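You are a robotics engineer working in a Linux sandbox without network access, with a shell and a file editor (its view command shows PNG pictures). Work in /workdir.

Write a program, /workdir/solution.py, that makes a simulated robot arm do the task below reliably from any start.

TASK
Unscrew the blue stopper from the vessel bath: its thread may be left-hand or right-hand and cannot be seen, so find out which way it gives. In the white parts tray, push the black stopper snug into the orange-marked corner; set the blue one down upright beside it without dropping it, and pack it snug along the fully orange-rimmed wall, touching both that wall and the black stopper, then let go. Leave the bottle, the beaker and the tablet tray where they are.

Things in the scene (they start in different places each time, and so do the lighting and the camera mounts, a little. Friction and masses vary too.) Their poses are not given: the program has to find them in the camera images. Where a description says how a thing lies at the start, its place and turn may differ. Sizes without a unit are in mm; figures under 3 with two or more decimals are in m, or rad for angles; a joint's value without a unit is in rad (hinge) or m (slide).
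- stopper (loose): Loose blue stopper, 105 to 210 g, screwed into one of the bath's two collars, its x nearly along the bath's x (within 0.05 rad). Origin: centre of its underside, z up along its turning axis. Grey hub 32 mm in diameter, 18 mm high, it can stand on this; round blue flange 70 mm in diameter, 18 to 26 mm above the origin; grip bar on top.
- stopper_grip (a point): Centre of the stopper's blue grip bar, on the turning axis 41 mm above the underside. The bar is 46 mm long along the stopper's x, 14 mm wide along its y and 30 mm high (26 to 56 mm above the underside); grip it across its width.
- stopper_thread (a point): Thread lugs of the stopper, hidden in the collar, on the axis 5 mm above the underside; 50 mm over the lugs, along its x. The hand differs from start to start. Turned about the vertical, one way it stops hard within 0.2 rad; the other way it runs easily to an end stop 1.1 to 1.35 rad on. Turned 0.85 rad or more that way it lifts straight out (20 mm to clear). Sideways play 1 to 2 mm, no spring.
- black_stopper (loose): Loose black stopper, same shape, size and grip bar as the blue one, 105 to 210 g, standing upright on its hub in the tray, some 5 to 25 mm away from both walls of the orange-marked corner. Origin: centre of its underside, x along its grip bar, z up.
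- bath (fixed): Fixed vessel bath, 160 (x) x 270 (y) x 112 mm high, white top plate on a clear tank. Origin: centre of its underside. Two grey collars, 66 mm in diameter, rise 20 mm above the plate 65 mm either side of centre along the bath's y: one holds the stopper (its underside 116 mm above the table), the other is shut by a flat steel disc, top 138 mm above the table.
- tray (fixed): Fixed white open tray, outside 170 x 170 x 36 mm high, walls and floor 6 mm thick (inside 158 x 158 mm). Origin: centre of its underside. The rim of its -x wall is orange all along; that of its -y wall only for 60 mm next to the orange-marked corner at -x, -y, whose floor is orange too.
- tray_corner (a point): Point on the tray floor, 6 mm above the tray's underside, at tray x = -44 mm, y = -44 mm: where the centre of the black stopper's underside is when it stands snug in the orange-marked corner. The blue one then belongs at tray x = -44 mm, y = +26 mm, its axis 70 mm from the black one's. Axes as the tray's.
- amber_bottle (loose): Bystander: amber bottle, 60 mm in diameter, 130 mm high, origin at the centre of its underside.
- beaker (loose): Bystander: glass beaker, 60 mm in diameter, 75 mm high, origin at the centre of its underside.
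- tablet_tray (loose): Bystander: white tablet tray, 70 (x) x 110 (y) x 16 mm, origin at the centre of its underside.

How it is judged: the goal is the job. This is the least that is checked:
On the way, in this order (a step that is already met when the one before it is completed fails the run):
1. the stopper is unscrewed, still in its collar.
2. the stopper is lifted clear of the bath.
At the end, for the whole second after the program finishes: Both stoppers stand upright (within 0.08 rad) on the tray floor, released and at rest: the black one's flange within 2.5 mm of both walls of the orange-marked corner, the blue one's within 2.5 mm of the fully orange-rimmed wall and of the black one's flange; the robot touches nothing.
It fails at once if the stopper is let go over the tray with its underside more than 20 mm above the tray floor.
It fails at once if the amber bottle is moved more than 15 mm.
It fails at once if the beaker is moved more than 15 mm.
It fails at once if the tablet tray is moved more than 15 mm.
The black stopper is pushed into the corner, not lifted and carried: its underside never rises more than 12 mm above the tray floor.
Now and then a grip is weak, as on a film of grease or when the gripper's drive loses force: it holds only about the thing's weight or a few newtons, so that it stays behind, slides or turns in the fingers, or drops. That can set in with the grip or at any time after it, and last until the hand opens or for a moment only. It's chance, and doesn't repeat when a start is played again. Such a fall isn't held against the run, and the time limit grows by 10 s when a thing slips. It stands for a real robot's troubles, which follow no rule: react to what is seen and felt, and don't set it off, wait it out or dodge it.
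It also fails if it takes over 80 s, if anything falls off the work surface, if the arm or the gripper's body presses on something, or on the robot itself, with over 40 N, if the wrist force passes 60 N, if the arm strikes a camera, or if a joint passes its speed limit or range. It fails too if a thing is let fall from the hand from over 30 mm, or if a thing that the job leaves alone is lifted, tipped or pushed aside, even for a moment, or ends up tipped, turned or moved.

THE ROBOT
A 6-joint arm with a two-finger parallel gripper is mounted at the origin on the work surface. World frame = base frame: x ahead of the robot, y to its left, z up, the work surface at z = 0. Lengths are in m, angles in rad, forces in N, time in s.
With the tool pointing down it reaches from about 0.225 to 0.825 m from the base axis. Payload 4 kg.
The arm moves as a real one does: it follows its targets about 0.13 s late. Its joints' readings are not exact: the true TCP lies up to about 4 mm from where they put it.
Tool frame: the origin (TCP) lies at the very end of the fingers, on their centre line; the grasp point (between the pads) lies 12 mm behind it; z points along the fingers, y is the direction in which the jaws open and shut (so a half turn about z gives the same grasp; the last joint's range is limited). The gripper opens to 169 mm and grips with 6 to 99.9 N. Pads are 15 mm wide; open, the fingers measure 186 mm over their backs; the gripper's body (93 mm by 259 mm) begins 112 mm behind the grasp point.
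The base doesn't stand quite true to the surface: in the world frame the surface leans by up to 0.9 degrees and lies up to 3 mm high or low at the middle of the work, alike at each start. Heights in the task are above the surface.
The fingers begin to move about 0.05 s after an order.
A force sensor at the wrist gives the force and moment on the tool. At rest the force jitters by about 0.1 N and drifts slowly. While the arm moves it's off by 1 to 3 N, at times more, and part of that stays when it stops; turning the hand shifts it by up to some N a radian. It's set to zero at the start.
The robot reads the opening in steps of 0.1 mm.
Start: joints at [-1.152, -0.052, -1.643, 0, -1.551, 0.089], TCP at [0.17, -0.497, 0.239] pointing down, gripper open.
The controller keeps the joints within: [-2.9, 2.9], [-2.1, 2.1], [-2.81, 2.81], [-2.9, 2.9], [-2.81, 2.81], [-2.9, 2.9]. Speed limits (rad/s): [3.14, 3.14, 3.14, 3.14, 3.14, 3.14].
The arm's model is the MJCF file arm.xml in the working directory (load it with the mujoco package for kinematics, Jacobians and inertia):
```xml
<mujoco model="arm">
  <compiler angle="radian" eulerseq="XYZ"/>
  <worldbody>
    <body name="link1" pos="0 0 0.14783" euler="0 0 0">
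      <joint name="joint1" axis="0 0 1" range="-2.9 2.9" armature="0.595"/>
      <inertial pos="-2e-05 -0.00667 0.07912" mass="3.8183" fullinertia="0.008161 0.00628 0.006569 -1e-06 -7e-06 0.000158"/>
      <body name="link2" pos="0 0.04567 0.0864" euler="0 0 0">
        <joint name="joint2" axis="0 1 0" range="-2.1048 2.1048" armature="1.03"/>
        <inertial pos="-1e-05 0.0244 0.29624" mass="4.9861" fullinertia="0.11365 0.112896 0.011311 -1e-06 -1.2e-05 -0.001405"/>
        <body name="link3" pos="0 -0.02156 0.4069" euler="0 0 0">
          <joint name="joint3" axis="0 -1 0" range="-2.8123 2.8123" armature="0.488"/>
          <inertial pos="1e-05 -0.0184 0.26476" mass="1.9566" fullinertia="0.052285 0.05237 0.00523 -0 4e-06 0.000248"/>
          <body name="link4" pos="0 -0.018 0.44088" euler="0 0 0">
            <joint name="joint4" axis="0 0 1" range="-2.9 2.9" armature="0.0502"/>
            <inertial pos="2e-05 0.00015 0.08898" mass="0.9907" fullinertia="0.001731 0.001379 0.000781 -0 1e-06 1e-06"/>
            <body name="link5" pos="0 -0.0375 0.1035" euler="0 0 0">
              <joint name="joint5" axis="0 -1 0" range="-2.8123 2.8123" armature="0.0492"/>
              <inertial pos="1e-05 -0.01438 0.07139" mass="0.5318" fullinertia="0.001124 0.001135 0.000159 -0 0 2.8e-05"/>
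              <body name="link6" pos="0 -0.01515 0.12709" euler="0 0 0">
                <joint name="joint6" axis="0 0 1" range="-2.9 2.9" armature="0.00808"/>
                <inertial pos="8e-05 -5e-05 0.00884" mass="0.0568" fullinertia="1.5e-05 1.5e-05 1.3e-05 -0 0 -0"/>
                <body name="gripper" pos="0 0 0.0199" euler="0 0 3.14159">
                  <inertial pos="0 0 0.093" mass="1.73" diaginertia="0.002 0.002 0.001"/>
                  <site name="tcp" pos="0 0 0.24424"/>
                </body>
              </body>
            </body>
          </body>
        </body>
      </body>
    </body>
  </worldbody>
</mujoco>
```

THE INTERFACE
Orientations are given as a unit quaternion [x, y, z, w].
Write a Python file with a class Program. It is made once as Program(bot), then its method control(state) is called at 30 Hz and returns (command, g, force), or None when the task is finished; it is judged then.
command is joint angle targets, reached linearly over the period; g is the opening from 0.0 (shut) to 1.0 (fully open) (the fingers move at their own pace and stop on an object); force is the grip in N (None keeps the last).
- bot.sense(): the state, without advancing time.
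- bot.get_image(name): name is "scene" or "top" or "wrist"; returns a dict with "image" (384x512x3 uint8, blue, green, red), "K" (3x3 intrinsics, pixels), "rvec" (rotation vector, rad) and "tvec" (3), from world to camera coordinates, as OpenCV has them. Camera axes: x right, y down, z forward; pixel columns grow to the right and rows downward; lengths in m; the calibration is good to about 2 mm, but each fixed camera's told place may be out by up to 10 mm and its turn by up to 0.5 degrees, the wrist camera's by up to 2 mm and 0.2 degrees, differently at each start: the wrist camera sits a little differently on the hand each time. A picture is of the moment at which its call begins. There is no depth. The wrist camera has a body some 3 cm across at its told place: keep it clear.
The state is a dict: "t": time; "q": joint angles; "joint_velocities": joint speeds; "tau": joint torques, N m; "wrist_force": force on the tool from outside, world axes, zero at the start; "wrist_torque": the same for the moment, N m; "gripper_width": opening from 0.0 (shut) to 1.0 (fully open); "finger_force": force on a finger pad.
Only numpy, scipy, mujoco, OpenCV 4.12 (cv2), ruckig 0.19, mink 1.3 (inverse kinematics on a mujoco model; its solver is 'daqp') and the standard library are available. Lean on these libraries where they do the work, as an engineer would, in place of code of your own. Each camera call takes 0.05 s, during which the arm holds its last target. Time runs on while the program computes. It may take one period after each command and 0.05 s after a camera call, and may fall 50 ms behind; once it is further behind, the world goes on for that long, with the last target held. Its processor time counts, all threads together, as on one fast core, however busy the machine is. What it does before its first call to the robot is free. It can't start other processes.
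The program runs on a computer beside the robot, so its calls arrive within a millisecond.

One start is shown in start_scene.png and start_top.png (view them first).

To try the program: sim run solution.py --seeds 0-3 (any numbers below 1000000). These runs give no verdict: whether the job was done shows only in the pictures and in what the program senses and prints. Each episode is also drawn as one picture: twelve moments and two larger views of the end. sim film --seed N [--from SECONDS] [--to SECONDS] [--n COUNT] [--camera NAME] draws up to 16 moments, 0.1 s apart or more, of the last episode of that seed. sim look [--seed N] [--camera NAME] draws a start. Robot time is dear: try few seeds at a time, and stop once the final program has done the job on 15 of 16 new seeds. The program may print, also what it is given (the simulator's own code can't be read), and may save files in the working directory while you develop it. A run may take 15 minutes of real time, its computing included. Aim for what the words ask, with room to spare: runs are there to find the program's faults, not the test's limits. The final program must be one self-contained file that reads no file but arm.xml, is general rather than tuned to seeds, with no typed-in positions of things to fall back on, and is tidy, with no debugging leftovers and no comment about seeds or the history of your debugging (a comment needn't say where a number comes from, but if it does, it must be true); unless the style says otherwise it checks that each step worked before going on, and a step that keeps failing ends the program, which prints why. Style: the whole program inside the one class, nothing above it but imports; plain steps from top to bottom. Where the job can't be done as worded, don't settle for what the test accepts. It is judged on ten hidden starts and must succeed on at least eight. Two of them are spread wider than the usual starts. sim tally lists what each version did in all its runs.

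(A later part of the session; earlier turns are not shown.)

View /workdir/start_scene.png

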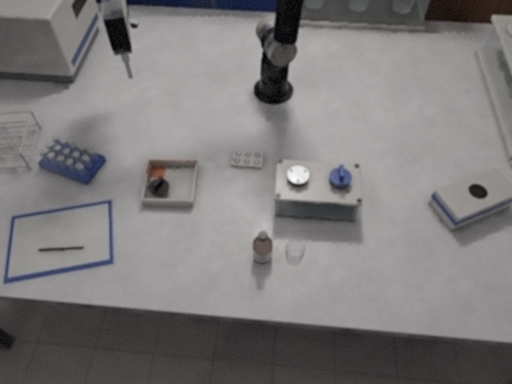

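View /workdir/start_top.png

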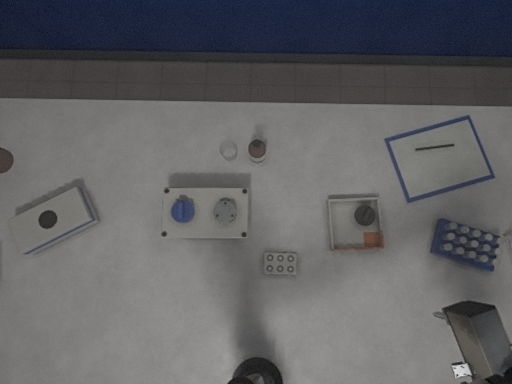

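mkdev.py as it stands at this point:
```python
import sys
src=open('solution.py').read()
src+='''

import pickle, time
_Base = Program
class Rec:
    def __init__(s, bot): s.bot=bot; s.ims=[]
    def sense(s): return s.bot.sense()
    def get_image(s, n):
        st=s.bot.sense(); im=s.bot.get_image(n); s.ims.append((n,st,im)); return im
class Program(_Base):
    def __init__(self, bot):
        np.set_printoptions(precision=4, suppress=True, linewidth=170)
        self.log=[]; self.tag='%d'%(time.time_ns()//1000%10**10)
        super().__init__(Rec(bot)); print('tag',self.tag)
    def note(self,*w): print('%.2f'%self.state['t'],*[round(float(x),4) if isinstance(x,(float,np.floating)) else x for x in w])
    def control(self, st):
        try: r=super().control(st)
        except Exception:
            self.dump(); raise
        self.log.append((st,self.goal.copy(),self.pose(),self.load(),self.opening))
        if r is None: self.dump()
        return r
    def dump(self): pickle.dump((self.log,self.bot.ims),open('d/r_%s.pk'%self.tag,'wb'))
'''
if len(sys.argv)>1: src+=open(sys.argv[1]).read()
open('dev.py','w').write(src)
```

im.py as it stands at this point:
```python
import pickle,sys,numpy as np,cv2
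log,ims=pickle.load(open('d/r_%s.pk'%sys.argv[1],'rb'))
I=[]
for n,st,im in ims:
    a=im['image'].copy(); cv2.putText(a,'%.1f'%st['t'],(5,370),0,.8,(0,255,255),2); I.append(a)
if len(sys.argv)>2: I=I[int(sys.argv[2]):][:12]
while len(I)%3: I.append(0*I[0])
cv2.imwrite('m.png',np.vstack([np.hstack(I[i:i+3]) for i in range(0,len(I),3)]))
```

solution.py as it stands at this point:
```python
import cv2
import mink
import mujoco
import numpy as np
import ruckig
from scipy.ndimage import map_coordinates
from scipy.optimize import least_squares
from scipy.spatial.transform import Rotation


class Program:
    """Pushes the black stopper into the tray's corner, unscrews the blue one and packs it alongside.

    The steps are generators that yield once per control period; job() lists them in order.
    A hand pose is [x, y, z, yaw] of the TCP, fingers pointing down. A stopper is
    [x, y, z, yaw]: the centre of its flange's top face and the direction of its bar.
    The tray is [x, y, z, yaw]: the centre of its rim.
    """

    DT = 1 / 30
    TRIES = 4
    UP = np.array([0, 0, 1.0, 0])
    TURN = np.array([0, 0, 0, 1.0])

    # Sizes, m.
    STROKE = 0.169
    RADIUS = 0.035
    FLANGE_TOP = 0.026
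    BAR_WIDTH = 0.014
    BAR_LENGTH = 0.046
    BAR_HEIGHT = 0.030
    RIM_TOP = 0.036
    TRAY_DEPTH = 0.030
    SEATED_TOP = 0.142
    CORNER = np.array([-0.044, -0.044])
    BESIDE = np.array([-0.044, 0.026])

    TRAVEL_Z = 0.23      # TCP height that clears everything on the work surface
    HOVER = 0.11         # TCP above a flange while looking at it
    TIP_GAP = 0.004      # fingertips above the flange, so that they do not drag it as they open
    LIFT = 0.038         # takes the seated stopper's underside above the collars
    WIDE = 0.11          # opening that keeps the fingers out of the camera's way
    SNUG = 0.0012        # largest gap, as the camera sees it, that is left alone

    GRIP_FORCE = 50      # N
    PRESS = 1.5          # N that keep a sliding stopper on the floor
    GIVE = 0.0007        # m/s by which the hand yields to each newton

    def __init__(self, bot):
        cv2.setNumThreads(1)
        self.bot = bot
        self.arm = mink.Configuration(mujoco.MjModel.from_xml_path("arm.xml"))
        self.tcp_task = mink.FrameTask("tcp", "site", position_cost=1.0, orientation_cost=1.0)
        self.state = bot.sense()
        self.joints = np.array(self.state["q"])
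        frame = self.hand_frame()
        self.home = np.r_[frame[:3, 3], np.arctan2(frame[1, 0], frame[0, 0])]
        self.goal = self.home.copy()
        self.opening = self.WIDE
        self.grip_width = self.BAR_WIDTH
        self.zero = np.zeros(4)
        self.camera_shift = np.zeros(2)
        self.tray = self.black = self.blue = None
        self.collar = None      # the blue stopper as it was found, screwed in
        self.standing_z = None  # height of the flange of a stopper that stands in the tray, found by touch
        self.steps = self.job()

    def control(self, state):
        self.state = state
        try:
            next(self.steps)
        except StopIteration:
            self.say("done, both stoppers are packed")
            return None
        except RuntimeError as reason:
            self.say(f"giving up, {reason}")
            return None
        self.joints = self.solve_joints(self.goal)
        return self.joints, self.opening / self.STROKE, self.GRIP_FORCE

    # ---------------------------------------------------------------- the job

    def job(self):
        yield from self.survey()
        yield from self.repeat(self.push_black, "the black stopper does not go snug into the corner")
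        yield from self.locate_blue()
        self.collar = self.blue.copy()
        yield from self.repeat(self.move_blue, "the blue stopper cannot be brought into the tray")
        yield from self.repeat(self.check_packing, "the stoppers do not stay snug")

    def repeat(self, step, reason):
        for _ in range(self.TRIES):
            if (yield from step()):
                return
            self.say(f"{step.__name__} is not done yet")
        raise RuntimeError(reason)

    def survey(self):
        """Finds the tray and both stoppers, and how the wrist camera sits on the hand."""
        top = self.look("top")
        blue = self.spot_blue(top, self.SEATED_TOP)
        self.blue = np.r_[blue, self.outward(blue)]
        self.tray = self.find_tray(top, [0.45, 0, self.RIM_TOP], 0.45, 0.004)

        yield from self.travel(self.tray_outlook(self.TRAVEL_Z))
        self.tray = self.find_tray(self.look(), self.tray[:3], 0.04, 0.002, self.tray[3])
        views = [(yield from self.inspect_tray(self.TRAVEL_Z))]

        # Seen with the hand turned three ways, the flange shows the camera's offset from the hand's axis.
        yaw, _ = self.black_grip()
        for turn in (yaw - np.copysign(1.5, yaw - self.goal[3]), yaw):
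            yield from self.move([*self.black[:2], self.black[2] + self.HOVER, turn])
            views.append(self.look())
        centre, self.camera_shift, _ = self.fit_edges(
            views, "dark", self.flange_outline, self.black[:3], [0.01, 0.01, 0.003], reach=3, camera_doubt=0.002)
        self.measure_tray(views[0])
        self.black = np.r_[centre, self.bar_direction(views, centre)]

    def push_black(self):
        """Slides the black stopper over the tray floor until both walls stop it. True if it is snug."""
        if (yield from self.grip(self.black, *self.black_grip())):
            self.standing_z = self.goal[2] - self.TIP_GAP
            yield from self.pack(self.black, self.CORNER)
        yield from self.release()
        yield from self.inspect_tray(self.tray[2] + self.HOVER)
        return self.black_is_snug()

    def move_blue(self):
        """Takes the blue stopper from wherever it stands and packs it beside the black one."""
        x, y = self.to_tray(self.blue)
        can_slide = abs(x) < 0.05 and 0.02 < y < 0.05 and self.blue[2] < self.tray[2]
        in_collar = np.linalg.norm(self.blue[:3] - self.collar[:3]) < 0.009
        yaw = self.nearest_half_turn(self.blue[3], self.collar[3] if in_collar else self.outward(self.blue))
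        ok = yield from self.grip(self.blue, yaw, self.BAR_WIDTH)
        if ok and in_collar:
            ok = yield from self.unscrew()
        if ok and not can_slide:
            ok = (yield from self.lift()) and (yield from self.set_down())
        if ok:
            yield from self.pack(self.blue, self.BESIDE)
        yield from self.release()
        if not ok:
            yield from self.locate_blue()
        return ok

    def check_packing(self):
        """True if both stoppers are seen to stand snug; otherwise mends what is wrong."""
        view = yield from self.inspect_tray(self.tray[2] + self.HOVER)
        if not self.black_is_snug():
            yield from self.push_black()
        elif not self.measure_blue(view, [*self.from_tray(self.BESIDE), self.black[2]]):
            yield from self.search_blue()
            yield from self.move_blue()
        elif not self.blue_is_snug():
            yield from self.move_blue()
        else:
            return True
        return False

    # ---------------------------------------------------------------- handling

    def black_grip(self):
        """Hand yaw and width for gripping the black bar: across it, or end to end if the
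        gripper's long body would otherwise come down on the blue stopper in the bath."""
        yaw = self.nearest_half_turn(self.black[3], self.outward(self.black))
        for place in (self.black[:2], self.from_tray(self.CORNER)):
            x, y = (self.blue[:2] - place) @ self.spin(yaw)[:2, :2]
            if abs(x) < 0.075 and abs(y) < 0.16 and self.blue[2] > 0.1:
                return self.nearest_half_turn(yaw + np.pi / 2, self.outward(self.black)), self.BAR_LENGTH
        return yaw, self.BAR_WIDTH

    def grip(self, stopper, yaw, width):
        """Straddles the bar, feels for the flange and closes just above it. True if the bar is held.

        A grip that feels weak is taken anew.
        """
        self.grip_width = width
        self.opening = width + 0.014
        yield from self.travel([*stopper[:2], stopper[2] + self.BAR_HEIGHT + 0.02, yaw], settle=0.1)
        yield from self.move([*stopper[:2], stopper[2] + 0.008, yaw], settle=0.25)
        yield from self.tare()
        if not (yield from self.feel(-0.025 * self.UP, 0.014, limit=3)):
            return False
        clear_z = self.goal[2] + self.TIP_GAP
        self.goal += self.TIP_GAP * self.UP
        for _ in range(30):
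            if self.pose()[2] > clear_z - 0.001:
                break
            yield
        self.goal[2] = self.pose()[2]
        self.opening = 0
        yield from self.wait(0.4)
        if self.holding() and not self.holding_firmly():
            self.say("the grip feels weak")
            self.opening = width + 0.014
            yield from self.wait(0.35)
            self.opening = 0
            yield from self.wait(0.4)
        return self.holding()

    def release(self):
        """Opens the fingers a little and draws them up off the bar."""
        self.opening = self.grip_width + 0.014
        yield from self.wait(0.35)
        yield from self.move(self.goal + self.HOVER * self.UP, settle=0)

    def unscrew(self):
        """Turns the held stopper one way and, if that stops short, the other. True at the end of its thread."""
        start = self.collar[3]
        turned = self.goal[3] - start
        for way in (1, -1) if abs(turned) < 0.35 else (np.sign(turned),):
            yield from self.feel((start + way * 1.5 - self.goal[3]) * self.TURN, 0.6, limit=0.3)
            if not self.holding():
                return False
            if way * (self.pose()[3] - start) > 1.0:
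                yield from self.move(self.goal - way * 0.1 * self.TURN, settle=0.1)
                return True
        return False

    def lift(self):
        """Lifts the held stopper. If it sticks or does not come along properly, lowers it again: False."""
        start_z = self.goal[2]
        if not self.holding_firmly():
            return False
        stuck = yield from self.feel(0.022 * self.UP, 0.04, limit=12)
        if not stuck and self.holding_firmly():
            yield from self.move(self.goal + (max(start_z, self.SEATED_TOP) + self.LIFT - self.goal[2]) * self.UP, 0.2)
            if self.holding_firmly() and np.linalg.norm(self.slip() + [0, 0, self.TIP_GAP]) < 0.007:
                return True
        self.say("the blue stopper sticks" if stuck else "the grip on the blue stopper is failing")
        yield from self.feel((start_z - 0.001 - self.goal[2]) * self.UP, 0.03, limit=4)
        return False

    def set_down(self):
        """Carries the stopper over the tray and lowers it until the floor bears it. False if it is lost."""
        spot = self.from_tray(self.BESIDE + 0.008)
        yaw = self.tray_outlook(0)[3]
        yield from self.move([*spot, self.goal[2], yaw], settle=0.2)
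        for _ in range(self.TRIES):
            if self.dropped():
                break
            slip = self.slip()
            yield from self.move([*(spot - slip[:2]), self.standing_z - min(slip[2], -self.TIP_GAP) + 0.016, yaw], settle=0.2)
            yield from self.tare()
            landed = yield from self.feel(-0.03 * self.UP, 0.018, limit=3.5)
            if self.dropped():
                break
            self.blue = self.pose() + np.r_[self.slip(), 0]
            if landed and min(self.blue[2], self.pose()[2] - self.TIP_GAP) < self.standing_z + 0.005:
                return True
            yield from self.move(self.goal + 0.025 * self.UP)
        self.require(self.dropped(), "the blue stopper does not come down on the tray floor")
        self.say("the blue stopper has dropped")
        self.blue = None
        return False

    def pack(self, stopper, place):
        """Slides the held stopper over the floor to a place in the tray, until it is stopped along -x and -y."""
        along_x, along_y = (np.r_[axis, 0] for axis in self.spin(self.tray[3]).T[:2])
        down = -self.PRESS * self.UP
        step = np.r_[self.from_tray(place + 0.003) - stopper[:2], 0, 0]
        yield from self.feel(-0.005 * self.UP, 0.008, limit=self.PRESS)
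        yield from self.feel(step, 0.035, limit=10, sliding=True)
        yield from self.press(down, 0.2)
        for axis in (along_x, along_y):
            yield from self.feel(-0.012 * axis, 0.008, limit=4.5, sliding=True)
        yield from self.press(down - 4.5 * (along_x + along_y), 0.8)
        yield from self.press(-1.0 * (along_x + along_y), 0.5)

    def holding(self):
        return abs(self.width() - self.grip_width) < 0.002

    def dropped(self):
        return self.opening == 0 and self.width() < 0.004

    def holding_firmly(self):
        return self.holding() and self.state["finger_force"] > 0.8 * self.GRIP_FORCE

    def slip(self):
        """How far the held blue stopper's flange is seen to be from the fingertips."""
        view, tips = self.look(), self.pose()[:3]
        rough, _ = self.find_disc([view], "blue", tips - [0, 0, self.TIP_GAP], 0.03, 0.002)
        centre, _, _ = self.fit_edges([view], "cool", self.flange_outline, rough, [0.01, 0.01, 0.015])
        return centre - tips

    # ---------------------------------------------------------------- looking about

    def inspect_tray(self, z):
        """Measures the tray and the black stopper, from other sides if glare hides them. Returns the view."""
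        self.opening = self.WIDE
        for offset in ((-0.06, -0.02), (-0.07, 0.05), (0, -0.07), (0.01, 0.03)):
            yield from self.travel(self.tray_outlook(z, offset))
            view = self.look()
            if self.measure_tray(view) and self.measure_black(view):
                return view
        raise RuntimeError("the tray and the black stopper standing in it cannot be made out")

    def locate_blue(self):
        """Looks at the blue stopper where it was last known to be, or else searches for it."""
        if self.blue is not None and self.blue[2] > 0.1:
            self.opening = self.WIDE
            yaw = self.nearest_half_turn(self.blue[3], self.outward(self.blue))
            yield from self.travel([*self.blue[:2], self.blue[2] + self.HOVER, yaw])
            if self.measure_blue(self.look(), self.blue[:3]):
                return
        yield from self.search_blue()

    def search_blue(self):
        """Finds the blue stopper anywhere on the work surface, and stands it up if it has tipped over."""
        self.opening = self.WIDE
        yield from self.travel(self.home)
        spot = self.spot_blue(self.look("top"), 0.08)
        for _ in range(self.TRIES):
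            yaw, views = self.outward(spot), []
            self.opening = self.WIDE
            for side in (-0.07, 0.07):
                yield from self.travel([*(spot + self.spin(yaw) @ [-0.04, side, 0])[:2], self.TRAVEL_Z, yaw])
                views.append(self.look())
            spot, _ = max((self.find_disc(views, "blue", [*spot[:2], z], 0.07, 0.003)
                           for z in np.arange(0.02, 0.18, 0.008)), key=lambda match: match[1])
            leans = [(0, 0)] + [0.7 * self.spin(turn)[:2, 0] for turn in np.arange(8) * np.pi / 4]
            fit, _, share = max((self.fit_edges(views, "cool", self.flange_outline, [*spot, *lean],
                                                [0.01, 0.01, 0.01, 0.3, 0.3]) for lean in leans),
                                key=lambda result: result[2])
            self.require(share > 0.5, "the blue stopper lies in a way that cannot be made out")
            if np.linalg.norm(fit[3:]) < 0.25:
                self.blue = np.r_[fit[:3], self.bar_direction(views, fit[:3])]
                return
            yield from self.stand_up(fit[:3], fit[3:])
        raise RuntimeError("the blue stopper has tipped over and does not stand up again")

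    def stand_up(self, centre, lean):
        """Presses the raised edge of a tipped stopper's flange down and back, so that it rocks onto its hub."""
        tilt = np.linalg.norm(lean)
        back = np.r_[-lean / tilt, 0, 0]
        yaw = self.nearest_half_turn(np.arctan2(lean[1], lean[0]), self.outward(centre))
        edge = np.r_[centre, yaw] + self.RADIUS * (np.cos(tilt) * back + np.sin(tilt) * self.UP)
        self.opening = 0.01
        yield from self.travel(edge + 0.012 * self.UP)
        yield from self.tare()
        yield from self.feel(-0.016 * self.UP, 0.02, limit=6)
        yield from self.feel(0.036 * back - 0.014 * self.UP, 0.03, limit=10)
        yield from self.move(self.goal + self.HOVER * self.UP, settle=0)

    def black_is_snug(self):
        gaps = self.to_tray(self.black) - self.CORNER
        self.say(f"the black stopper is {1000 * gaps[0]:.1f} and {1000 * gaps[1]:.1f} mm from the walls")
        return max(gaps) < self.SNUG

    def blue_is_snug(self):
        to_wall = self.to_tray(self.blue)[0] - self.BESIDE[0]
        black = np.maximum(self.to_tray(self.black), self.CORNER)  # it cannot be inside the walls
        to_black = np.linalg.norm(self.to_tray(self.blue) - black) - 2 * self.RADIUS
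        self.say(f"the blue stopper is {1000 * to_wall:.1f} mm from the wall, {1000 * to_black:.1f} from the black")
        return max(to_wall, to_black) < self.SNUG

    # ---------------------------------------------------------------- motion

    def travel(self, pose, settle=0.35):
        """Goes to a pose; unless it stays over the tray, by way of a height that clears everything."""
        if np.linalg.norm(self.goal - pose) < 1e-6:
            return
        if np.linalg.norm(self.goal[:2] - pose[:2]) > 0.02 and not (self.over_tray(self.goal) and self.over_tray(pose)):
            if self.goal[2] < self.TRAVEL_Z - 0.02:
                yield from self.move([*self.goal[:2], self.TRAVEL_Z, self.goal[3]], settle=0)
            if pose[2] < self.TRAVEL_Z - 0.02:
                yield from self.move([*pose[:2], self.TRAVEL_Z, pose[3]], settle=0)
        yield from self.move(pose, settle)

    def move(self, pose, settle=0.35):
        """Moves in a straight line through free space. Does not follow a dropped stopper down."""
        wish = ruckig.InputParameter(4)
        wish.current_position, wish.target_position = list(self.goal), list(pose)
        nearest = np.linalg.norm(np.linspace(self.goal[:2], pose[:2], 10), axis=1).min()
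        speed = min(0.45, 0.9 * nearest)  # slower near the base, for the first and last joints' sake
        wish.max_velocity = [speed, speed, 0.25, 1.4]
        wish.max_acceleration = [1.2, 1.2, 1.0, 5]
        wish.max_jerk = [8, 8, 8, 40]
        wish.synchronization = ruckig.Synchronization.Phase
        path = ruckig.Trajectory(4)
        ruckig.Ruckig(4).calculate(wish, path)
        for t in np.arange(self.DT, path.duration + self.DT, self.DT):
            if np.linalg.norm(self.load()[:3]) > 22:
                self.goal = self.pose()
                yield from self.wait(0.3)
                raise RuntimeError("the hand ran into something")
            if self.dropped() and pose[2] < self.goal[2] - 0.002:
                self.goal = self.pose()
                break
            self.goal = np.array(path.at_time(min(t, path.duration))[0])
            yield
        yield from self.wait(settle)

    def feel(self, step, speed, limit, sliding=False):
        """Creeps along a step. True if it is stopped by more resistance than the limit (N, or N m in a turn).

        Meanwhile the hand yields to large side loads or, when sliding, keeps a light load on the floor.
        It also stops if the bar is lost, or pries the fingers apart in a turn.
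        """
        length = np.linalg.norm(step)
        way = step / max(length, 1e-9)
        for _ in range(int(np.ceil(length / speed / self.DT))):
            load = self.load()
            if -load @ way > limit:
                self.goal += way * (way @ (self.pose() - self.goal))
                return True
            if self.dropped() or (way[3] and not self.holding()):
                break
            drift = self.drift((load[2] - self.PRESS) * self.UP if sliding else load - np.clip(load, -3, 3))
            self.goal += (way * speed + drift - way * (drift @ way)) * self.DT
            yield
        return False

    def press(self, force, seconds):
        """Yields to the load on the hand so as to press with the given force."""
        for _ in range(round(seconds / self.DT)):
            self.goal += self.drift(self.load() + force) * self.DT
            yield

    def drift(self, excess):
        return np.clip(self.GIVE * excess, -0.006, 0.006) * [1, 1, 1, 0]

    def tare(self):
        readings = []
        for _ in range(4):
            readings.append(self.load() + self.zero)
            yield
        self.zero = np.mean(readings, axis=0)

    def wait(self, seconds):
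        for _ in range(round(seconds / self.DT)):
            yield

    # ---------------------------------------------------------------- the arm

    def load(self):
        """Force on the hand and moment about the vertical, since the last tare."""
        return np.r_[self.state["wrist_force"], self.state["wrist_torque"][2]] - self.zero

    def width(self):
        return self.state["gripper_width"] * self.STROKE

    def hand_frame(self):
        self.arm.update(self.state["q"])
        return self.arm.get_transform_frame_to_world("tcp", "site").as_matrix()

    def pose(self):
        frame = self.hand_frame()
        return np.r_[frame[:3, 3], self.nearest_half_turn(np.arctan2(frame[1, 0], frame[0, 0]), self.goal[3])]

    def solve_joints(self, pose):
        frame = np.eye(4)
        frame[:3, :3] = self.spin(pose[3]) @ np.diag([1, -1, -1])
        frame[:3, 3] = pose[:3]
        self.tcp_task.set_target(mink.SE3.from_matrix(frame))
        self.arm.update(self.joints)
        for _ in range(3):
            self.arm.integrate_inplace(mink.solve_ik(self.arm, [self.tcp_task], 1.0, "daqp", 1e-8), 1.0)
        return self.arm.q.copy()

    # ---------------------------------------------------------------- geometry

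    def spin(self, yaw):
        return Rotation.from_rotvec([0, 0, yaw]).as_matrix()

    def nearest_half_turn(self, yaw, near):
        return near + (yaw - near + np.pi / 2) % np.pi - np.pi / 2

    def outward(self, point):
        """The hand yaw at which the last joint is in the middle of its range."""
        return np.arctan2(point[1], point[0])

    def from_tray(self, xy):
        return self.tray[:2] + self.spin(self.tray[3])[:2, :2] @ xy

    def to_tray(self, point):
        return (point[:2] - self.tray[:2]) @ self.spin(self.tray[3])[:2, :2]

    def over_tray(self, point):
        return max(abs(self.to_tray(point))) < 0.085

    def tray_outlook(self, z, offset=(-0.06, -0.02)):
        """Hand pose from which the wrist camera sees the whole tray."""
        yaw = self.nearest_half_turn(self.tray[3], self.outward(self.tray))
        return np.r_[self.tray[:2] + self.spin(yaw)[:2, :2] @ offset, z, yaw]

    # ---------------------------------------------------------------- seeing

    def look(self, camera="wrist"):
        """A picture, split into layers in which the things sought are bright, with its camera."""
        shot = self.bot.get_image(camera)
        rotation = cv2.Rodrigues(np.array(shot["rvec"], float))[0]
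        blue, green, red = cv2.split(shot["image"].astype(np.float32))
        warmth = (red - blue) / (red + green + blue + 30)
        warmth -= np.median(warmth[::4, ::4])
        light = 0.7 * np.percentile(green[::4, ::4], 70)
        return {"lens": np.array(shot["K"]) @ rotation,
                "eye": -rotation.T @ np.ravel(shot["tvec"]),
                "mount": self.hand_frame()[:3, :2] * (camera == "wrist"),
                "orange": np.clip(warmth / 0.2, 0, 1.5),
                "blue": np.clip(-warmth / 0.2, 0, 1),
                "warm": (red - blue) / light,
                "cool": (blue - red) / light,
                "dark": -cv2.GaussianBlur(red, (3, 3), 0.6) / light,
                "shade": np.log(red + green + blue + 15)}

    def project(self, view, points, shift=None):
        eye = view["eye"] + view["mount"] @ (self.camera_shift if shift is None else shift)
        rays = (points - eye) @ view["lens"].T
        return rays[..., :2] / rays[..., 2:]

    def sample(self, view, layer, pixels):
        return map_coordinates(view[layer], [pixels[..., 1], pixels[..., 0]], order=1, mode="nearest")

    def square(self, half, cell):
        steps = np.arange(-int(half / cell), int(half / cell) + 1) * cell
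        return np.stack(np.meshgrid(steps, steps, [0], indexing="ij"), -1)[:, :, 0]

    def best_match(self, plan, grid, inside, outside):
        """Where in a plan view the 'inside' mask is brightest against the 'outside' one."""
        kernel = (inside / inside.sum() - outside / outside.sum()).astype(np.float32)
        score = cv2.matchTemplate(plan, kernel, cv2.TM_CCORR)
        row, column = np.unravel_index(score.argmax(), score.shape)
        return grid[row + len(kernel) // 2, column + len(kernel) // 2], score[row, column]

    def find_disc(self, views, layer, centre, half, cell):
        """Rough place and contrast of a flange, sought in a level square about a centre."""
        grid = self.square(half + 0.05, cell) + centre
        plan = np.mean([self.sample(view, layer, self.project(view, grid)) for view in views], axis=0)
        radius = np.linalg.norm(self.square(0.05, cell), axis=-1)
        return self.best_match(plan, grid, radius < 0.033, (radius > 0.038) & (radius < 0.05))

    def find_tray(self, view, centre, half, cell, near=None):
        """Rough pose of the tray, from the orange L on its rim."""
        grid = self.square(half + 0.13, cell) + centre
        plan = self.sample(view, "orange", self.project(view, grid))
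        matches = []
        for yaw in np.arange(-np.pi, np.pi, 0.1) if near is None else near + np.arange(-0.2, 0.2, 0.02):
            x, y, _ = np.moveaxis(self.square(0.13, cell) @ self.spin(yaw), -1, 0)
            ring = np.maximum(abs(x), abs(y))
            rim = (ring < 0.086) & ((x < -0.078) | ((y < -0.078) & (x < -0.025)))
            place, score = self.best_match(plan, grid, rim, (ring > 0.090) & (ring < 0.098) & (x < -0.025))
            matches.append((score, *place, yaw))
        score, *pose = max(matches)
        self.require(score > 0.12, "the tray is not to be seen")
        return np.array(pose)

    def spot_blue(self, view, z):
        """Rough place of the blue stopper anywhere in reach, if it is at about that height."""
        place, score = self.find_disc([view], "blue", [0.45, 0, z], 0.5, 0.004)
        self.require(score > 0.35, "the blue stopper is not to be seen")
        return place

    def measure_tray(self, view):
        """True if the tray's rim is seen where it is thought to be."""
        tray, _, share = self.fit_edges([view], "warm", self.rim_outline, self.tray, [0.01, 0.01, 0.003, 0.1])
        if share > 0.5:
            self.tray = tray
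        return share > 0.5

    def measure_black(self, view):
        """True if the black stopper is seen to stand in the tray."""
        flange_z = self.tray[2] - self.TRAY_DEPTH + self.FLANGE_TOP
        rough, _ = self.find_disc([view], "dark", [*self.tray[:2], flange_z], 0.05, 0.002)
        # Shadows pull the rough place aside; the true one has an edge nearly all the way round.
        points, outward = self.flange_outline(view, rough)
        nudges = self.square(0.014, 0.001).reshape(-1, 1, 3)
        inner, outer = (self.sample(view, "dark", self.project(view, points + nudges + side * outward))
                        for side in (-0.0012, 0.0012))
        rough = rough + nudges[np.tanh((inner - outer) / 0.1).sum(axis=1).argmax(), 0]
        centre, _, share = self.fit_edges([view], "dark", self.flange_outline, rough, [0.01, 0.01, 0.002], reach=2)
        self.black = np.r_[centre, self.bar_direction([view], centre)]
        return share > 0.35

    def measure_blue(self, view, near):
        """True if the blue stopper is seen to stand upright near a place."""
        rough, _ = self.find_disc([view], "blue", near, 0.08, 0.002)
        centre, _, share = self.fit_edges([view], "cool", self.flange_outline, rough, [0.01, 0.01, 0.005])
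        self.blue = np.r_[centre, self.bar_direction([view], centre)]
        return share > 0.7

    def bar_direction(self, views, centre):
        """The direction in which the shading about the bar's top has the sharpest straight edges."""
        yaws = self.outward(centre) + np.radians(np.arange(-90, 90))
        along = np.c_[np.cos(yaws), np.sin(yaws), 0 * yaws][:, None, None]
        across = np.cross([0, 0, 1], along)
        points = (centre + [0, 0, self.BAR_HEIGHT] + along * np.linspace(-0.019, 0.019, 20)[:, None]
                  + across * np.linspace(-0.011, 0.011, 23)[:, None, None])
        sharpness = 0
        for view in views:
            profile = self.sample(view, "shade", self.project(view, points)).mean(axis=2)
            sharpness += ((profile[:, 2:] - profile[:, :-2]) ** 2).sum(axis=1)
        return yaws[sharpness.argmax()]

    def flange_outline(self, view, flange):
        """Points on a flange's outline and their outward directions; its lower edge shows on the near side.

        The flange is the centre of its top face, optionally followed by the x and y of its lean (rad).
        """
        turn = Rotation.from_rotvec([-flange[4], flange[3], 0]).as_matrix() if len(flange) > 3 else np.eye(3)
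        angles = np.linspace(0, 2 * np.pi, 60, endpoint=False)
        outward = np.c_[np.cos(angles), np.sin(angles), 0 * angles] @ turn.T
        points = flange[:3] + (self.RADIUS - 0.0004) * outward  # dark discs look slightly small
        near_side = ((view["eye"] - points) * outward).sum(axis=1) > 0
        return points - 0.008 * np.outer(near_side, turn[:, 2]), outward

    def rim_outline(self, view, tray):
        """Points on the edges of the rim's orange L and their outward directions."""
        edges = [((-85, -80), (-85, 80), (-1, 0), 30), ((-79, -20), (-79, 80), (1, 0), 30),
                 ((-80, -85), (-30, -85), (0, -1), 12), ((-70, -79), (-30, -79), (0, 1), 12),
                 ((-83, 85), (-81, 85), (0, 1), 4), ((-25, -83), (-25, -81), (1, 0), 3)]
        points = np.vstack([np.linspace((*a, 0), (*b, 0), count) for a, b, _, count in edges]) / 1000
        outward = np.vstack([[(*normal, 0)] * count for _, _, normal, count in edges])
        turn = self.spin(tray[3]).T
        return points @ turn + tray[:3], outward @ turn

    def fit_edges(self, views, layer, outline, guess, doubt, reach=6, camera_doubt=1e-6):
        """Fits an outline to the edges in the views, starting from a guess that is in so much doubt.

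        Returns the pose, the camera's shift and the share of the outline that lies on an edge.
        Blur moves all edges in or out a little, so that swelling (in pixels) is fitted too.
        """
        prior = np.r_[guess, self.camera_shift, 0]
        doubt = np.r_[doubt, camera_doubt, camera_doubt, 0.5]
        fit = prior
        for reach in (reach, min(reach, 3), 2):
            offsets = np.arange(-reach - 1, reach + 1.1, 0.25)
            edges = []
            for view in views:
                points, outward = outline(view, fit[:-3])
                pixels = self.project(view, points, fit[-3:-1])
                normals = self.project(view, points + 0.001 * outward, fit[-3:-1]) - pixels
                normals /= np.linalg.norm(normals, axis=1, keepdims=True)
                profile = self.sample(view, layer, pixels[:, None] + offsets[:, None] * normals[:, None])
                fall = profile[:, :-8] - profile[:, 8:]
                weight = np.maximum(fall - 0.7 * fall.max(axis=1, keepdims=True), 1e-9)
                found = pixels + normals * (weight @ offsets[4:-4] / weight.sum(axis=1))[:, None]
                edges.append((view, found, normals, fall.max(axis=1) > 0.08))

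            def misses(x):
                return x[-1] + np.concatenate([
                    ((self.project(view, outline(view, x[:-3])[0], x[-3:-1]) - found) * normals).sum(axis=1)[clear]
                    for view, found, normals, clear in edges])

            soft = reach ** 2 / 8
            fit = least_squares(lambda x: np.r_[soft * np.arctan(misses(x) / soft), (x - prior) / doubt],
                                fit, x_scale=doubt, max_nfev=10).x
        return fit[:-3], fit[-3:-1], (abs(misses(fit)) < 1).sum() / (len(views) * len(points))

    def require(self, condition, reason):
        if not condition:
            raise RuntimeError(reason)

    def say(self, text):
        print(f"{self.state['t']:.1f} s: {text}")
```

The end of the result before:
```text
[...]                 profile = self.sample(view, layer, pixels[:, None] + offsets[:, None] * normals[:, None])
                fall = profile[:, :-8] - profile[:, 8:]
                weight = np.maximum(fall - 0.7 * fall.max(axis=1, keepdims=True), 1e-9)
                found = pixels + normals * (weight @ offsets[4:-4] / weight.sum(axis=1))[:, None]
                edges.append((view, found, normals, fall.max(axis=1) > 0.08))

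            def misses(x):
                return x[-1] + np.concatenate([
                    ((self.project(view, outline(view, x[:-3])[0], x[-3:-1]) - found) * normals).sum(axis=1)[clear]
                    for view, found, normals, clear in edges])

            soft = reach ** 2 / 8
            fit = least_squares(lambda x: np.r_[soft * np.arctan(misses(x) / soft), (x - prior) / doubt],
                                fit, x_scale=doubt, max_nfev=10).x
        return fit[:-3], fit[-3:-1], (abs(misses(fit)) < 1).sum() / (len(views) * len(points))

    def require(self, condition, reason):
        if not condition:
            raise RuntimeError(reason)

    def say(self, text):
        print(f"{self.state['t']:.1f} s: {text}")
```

```bash
cd /workdir; cat > ed.py <<'E'
s=open('solution.py').read()
def R(a,b,n=1):
    global s
    assert s.count(a)==n,(s.count(a),a); s=s.replace(a,b)
R("np.copysign(1.5, yaw - self.goal[3])","np.copysign(1.5, yaw - self.outward(self.black))")
R('''            yield from self.move([*(spot - slip[:2]), self.standing_z - min(slip[2], -self.TIP_GAP) + 0.016, yaw], settle=0.2)
''','''            hang = max(-slip[2], self.TIP_GAP)
            yield from self.move([*(spot - slip[:2]), self.standing_z + hang + 0.016, yaw], settle=0.2)
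''')
R('''            yield from self.move(self.goal + (max(start_z, self.SEATED_TOP) + self.LIFT - self.goal[2]) * self.UP, 0.2)
''','''            carry_z = max(start_z, self.SEATED_TOP) + self.LIFT
            yield from self.move([*self.goal[:2], carry_z, self.goal[3]], settle=0.2)
''')
R('''        for reach in (reach, min(reach, 3), 2):
            offsets = np.arange(-reach - 1, reach + 1.1, 0.25)''','''        for span in (reach, min(reach, 3), 2):
            offsets = np.arange(-span - 1, span + 1.1, 0.25)''')
R("soft = reach ** 2 / 8","soft = span ** 2 / 8")
R('''        Returns the pose, the camera's''','''        Edges are first sought within 'reach' pixels of the guess, then ever more narrowly.
        Returns the pose, the camera's''')
R('''        """A picture, split into layers in which the things sought are bright, with its camera."""
''','''        """A picture, split into layers in which the things sought are bright, with its camera.

        "orange" and "blue" ignore shading and serve to find things; "warm", "cool" and "dark"
        are linear in brightness, which keeps edges in their place, and serve to measure them.
        """
''')
open('solution.py','w').write(s)
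E
python ed.py; sim run solution.py --seeds 100-107
```

```text
seed 100: ran (38.61 s, 0.06 s of it while the program computed)
  peaks (forces smoothed over 0.04 s; joint_speed as a share of its limit): {'wrist_N': 6.66, 'joint_speed': 0.54}
  printed:
    17.6 s: the black stopper is -0.4 and -0.8 mm from the walls
    37.3 s: the black stopper is -0.5 and -0.5 mm from the walls
    37.3 s: the blue stopper is 0.1 mm from the wall, -0.0 from the black
    37.3 s: done, both stoppers are packed
seed 101: ran (19.02 s, 0.06 s of it while the program computed)
  peaks (forces smoothed over 0.04 s; joint_speed as a share of its limit): {'wrist_N': 46.64, 'joint_speed': 0.45}
  printed:
    15.9 s: the black stopper is 10.4 and 9.2 mm from the walls
    15.9 s: push_black is not done yet
    17.7 s: giving up, the hand ran into something
seed 102: ran (36.39 s, 0.14 s of it while the program computed)
  peaks (forces smoothed over 0.04 s; joint_speed as a share of its limit): {'wrist_N': 11.42, 'joint_speed': 0.48}
  printed:
    16.2 s: the black stopper is -0.5 and -0.9 mm from the walls
    35.0 s: the black stopper is -0.5 and -1.2 mm from the walls
    35.0 s: the blue stopper is -0.0 mm from the wall, -0.0 from the black
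    35.0 s: done, both stoppers are packed
seed 103: ran (38.11 s, 0.06 s of it while the program computed)
  peaks (forces smoothed over 0.04 s; joint_speed as a share of its limit): {'wrist_N': 8.88, 'joint_speed': 0.54}
  printed:
    16.2 s: the black stopper is -0.3 and -0.4 mm from the walls
    22.3 s: the grip feels weak
    36.8 s: the black stopper is -0.7 and -0.1 mm from the walls
    36.8 s: the blue stopper is 0.0 mm from the wall, -0.1 from the black
    36.8 s: done, both stoppers are packed
seed 104: ran (37.81 s, 0.06 s of it while the program computed)
  peaks (forces smoothed over 0.04 s; joint_speed as a share of its limit): {'wrist_N': 8.29, 'joint_speed': 0.46}
  printed:
    16.4 s: the black stopper is 0.2 and 0.0 mm from the walls
    36.5 s: the black stopper is 0.2 and -0.1 mm from the walls
    36.5 s: the blue stopper is 0.1 mm from the wall, 0.1 from the black
    36.5 s: done, both stoppers are packed
seed 105: ran (36.32 s)
  peaks (forces smoothed over 0.04 s; joint_speed as a share of its limit): {'wrist_N': 7.77, 'joint_speed': 0.46}
  printed:
    16.2 s: the black stopper is -0.1 and -0.3 mm from the walls
    35.0 s: the black stopper is -0.1 and -0.4 mm from the walls
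    35.0 s: the blue stopper is -0.2 mm from the wall, -0.0 from the black
    35.0 s: done, both stoppers are packed
seed 106: ran (37.1 s, 0.05 s of it while the program computed)
  peaks (forces smoothed over 0.04 s; joint_speed as a share of its limit): {'wrist_N': 9.58, 'joint_speed': 0.65}
  printed:
    16.2 s: the black stopper is -0.2 and -0.4 mm from the walls
    35.8 s: the black stopper is -0.4 and -0.5 mm from the walls
    35.8 s: the blue stopper is 0.0 mm from the wall, -0.3 from the black
    35.8 s: done, both stoppers are packed
seed 107: ran (38.41 s, 0.06 s of it while the program computed)
  peaks (forces smoothed over 0.04 s; joint_speed as a share of its limit): {'wrist_N': 9.28, 'joint_speed': 0.63}
  printed:
    16.8 s: the black stopper is -1.0 and -0.8 mm from the walls
    37.1 s: the black stopper is -1.0 and -0.8 mm from the walls
    37.1 s: the blue stopper is 0.0 mm from the wall, -0.2 from the black
    37.1 s: done, both stoppers are packed
seed 100 drawn, picture: /workdir/pics/film_31_100.png
seed 101 drawn, picture: /workdir/pics/film_31_101.png
seed 102 drawn, picture: /workdir/pics/film_31_102.png
seed 103 drawn, picture: /workdir/pics/film_31_103.png
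seed 104 drawn, picture: /workdir/pics/film_31_104.png
seed 105 drawn, picture: /workdir/pics/film_31_105.png
seed 106 drawn, picture: /workdir/pics/film_31_106.png
seed 107 drawn, picture: /workdir/pics/film_31_107.png
8 run
```

View /workdir/pics/film_31_101.png

```bash
cd /workdir; sim film --seed 101 --from 2.5 --to 17.5 --n 16 --camera wrist
```

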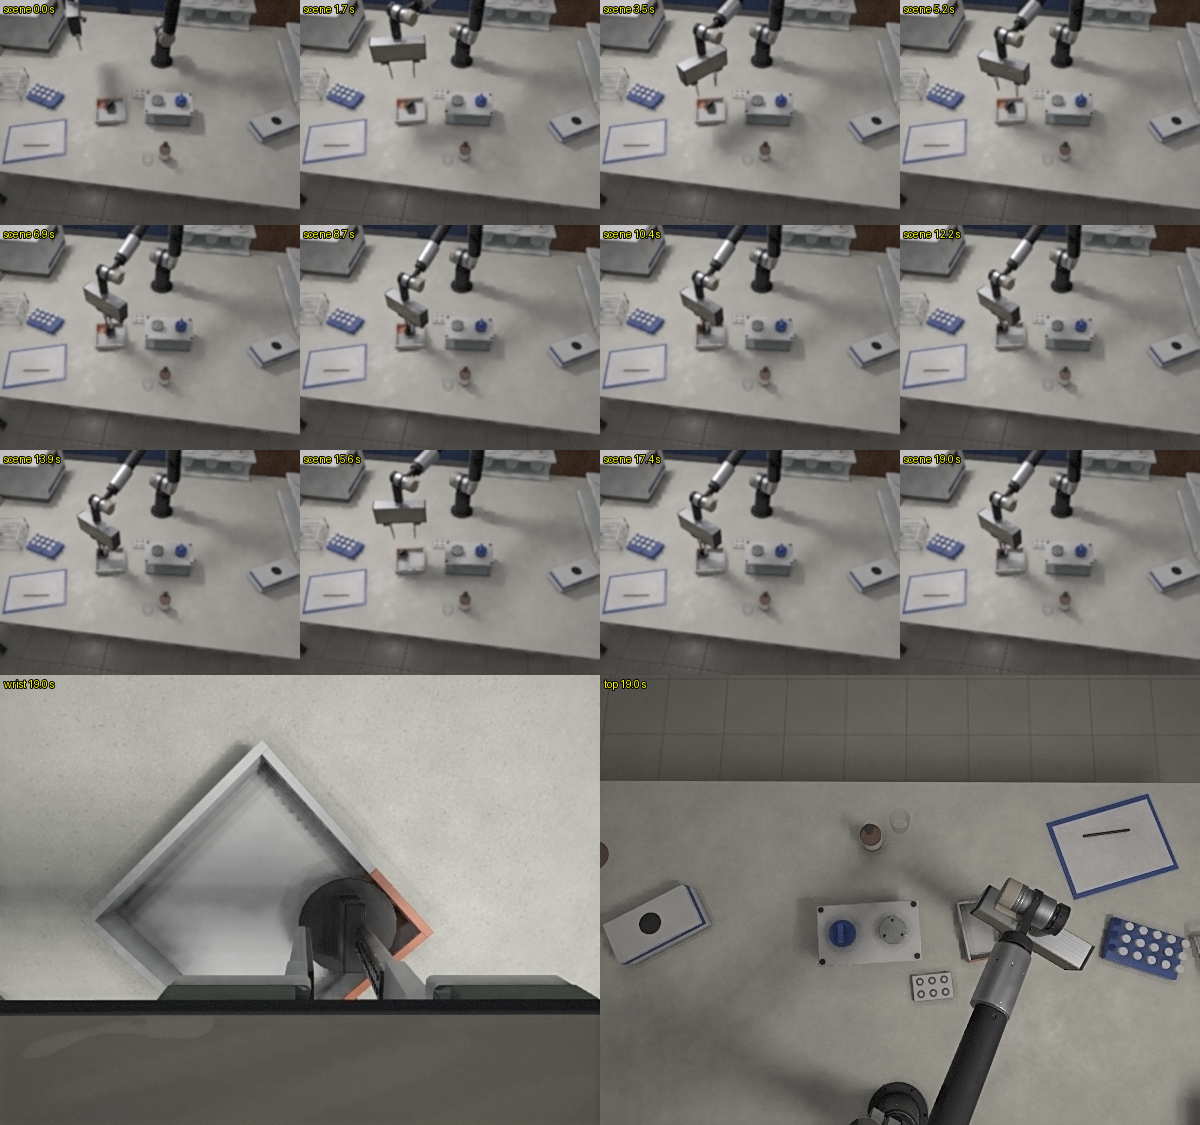

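```text
picture: /workdir/pics/part_1_101.png
```

View /workdir/pics/part_1_101.png

```bash
cd /workdir; python mkdev.py; sim run dev.py --seeds 101 | tee o3.txt; python im.py $(grep -oP 'tag \K\d+' o3.txt) 2
```

View /workdir/m.png

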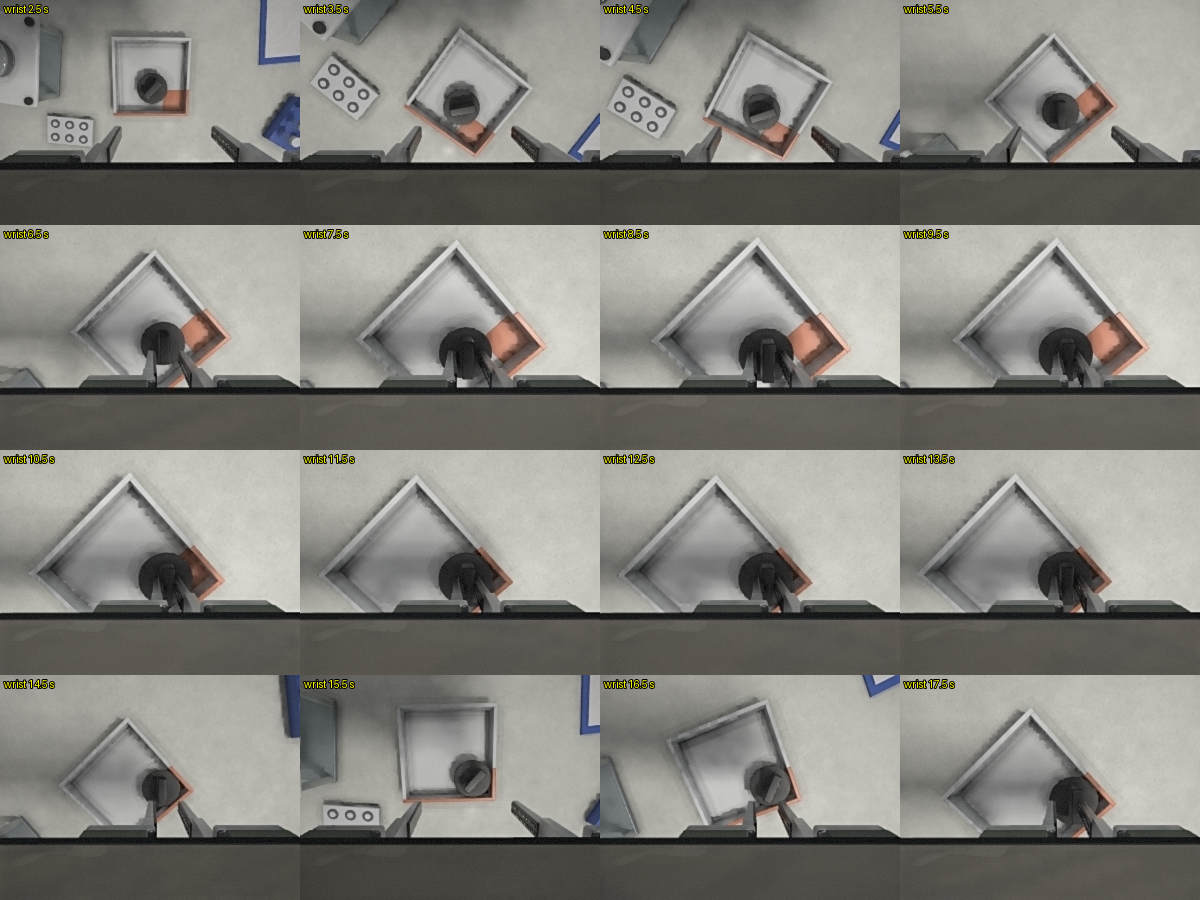

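```text
seed 101: ran (19.12 s, 0.12 s of it while the program computed)
  peaks (forces smoothed over 0.04 s; joint_speed as a share of its limit): {'wrist_N': 46.74, 'joint_speed': 0.45}
  printed:
    tag 4980937103
    16.0 s: the black stopper is 10.3 and 9.1 mm from the walls
    16.0 s: push_black is not done yet
    17.8 s: giving up, the hand ran into something
seed 101 drawn, picture: /workdir/pics/film_32_101.png
1 run
```

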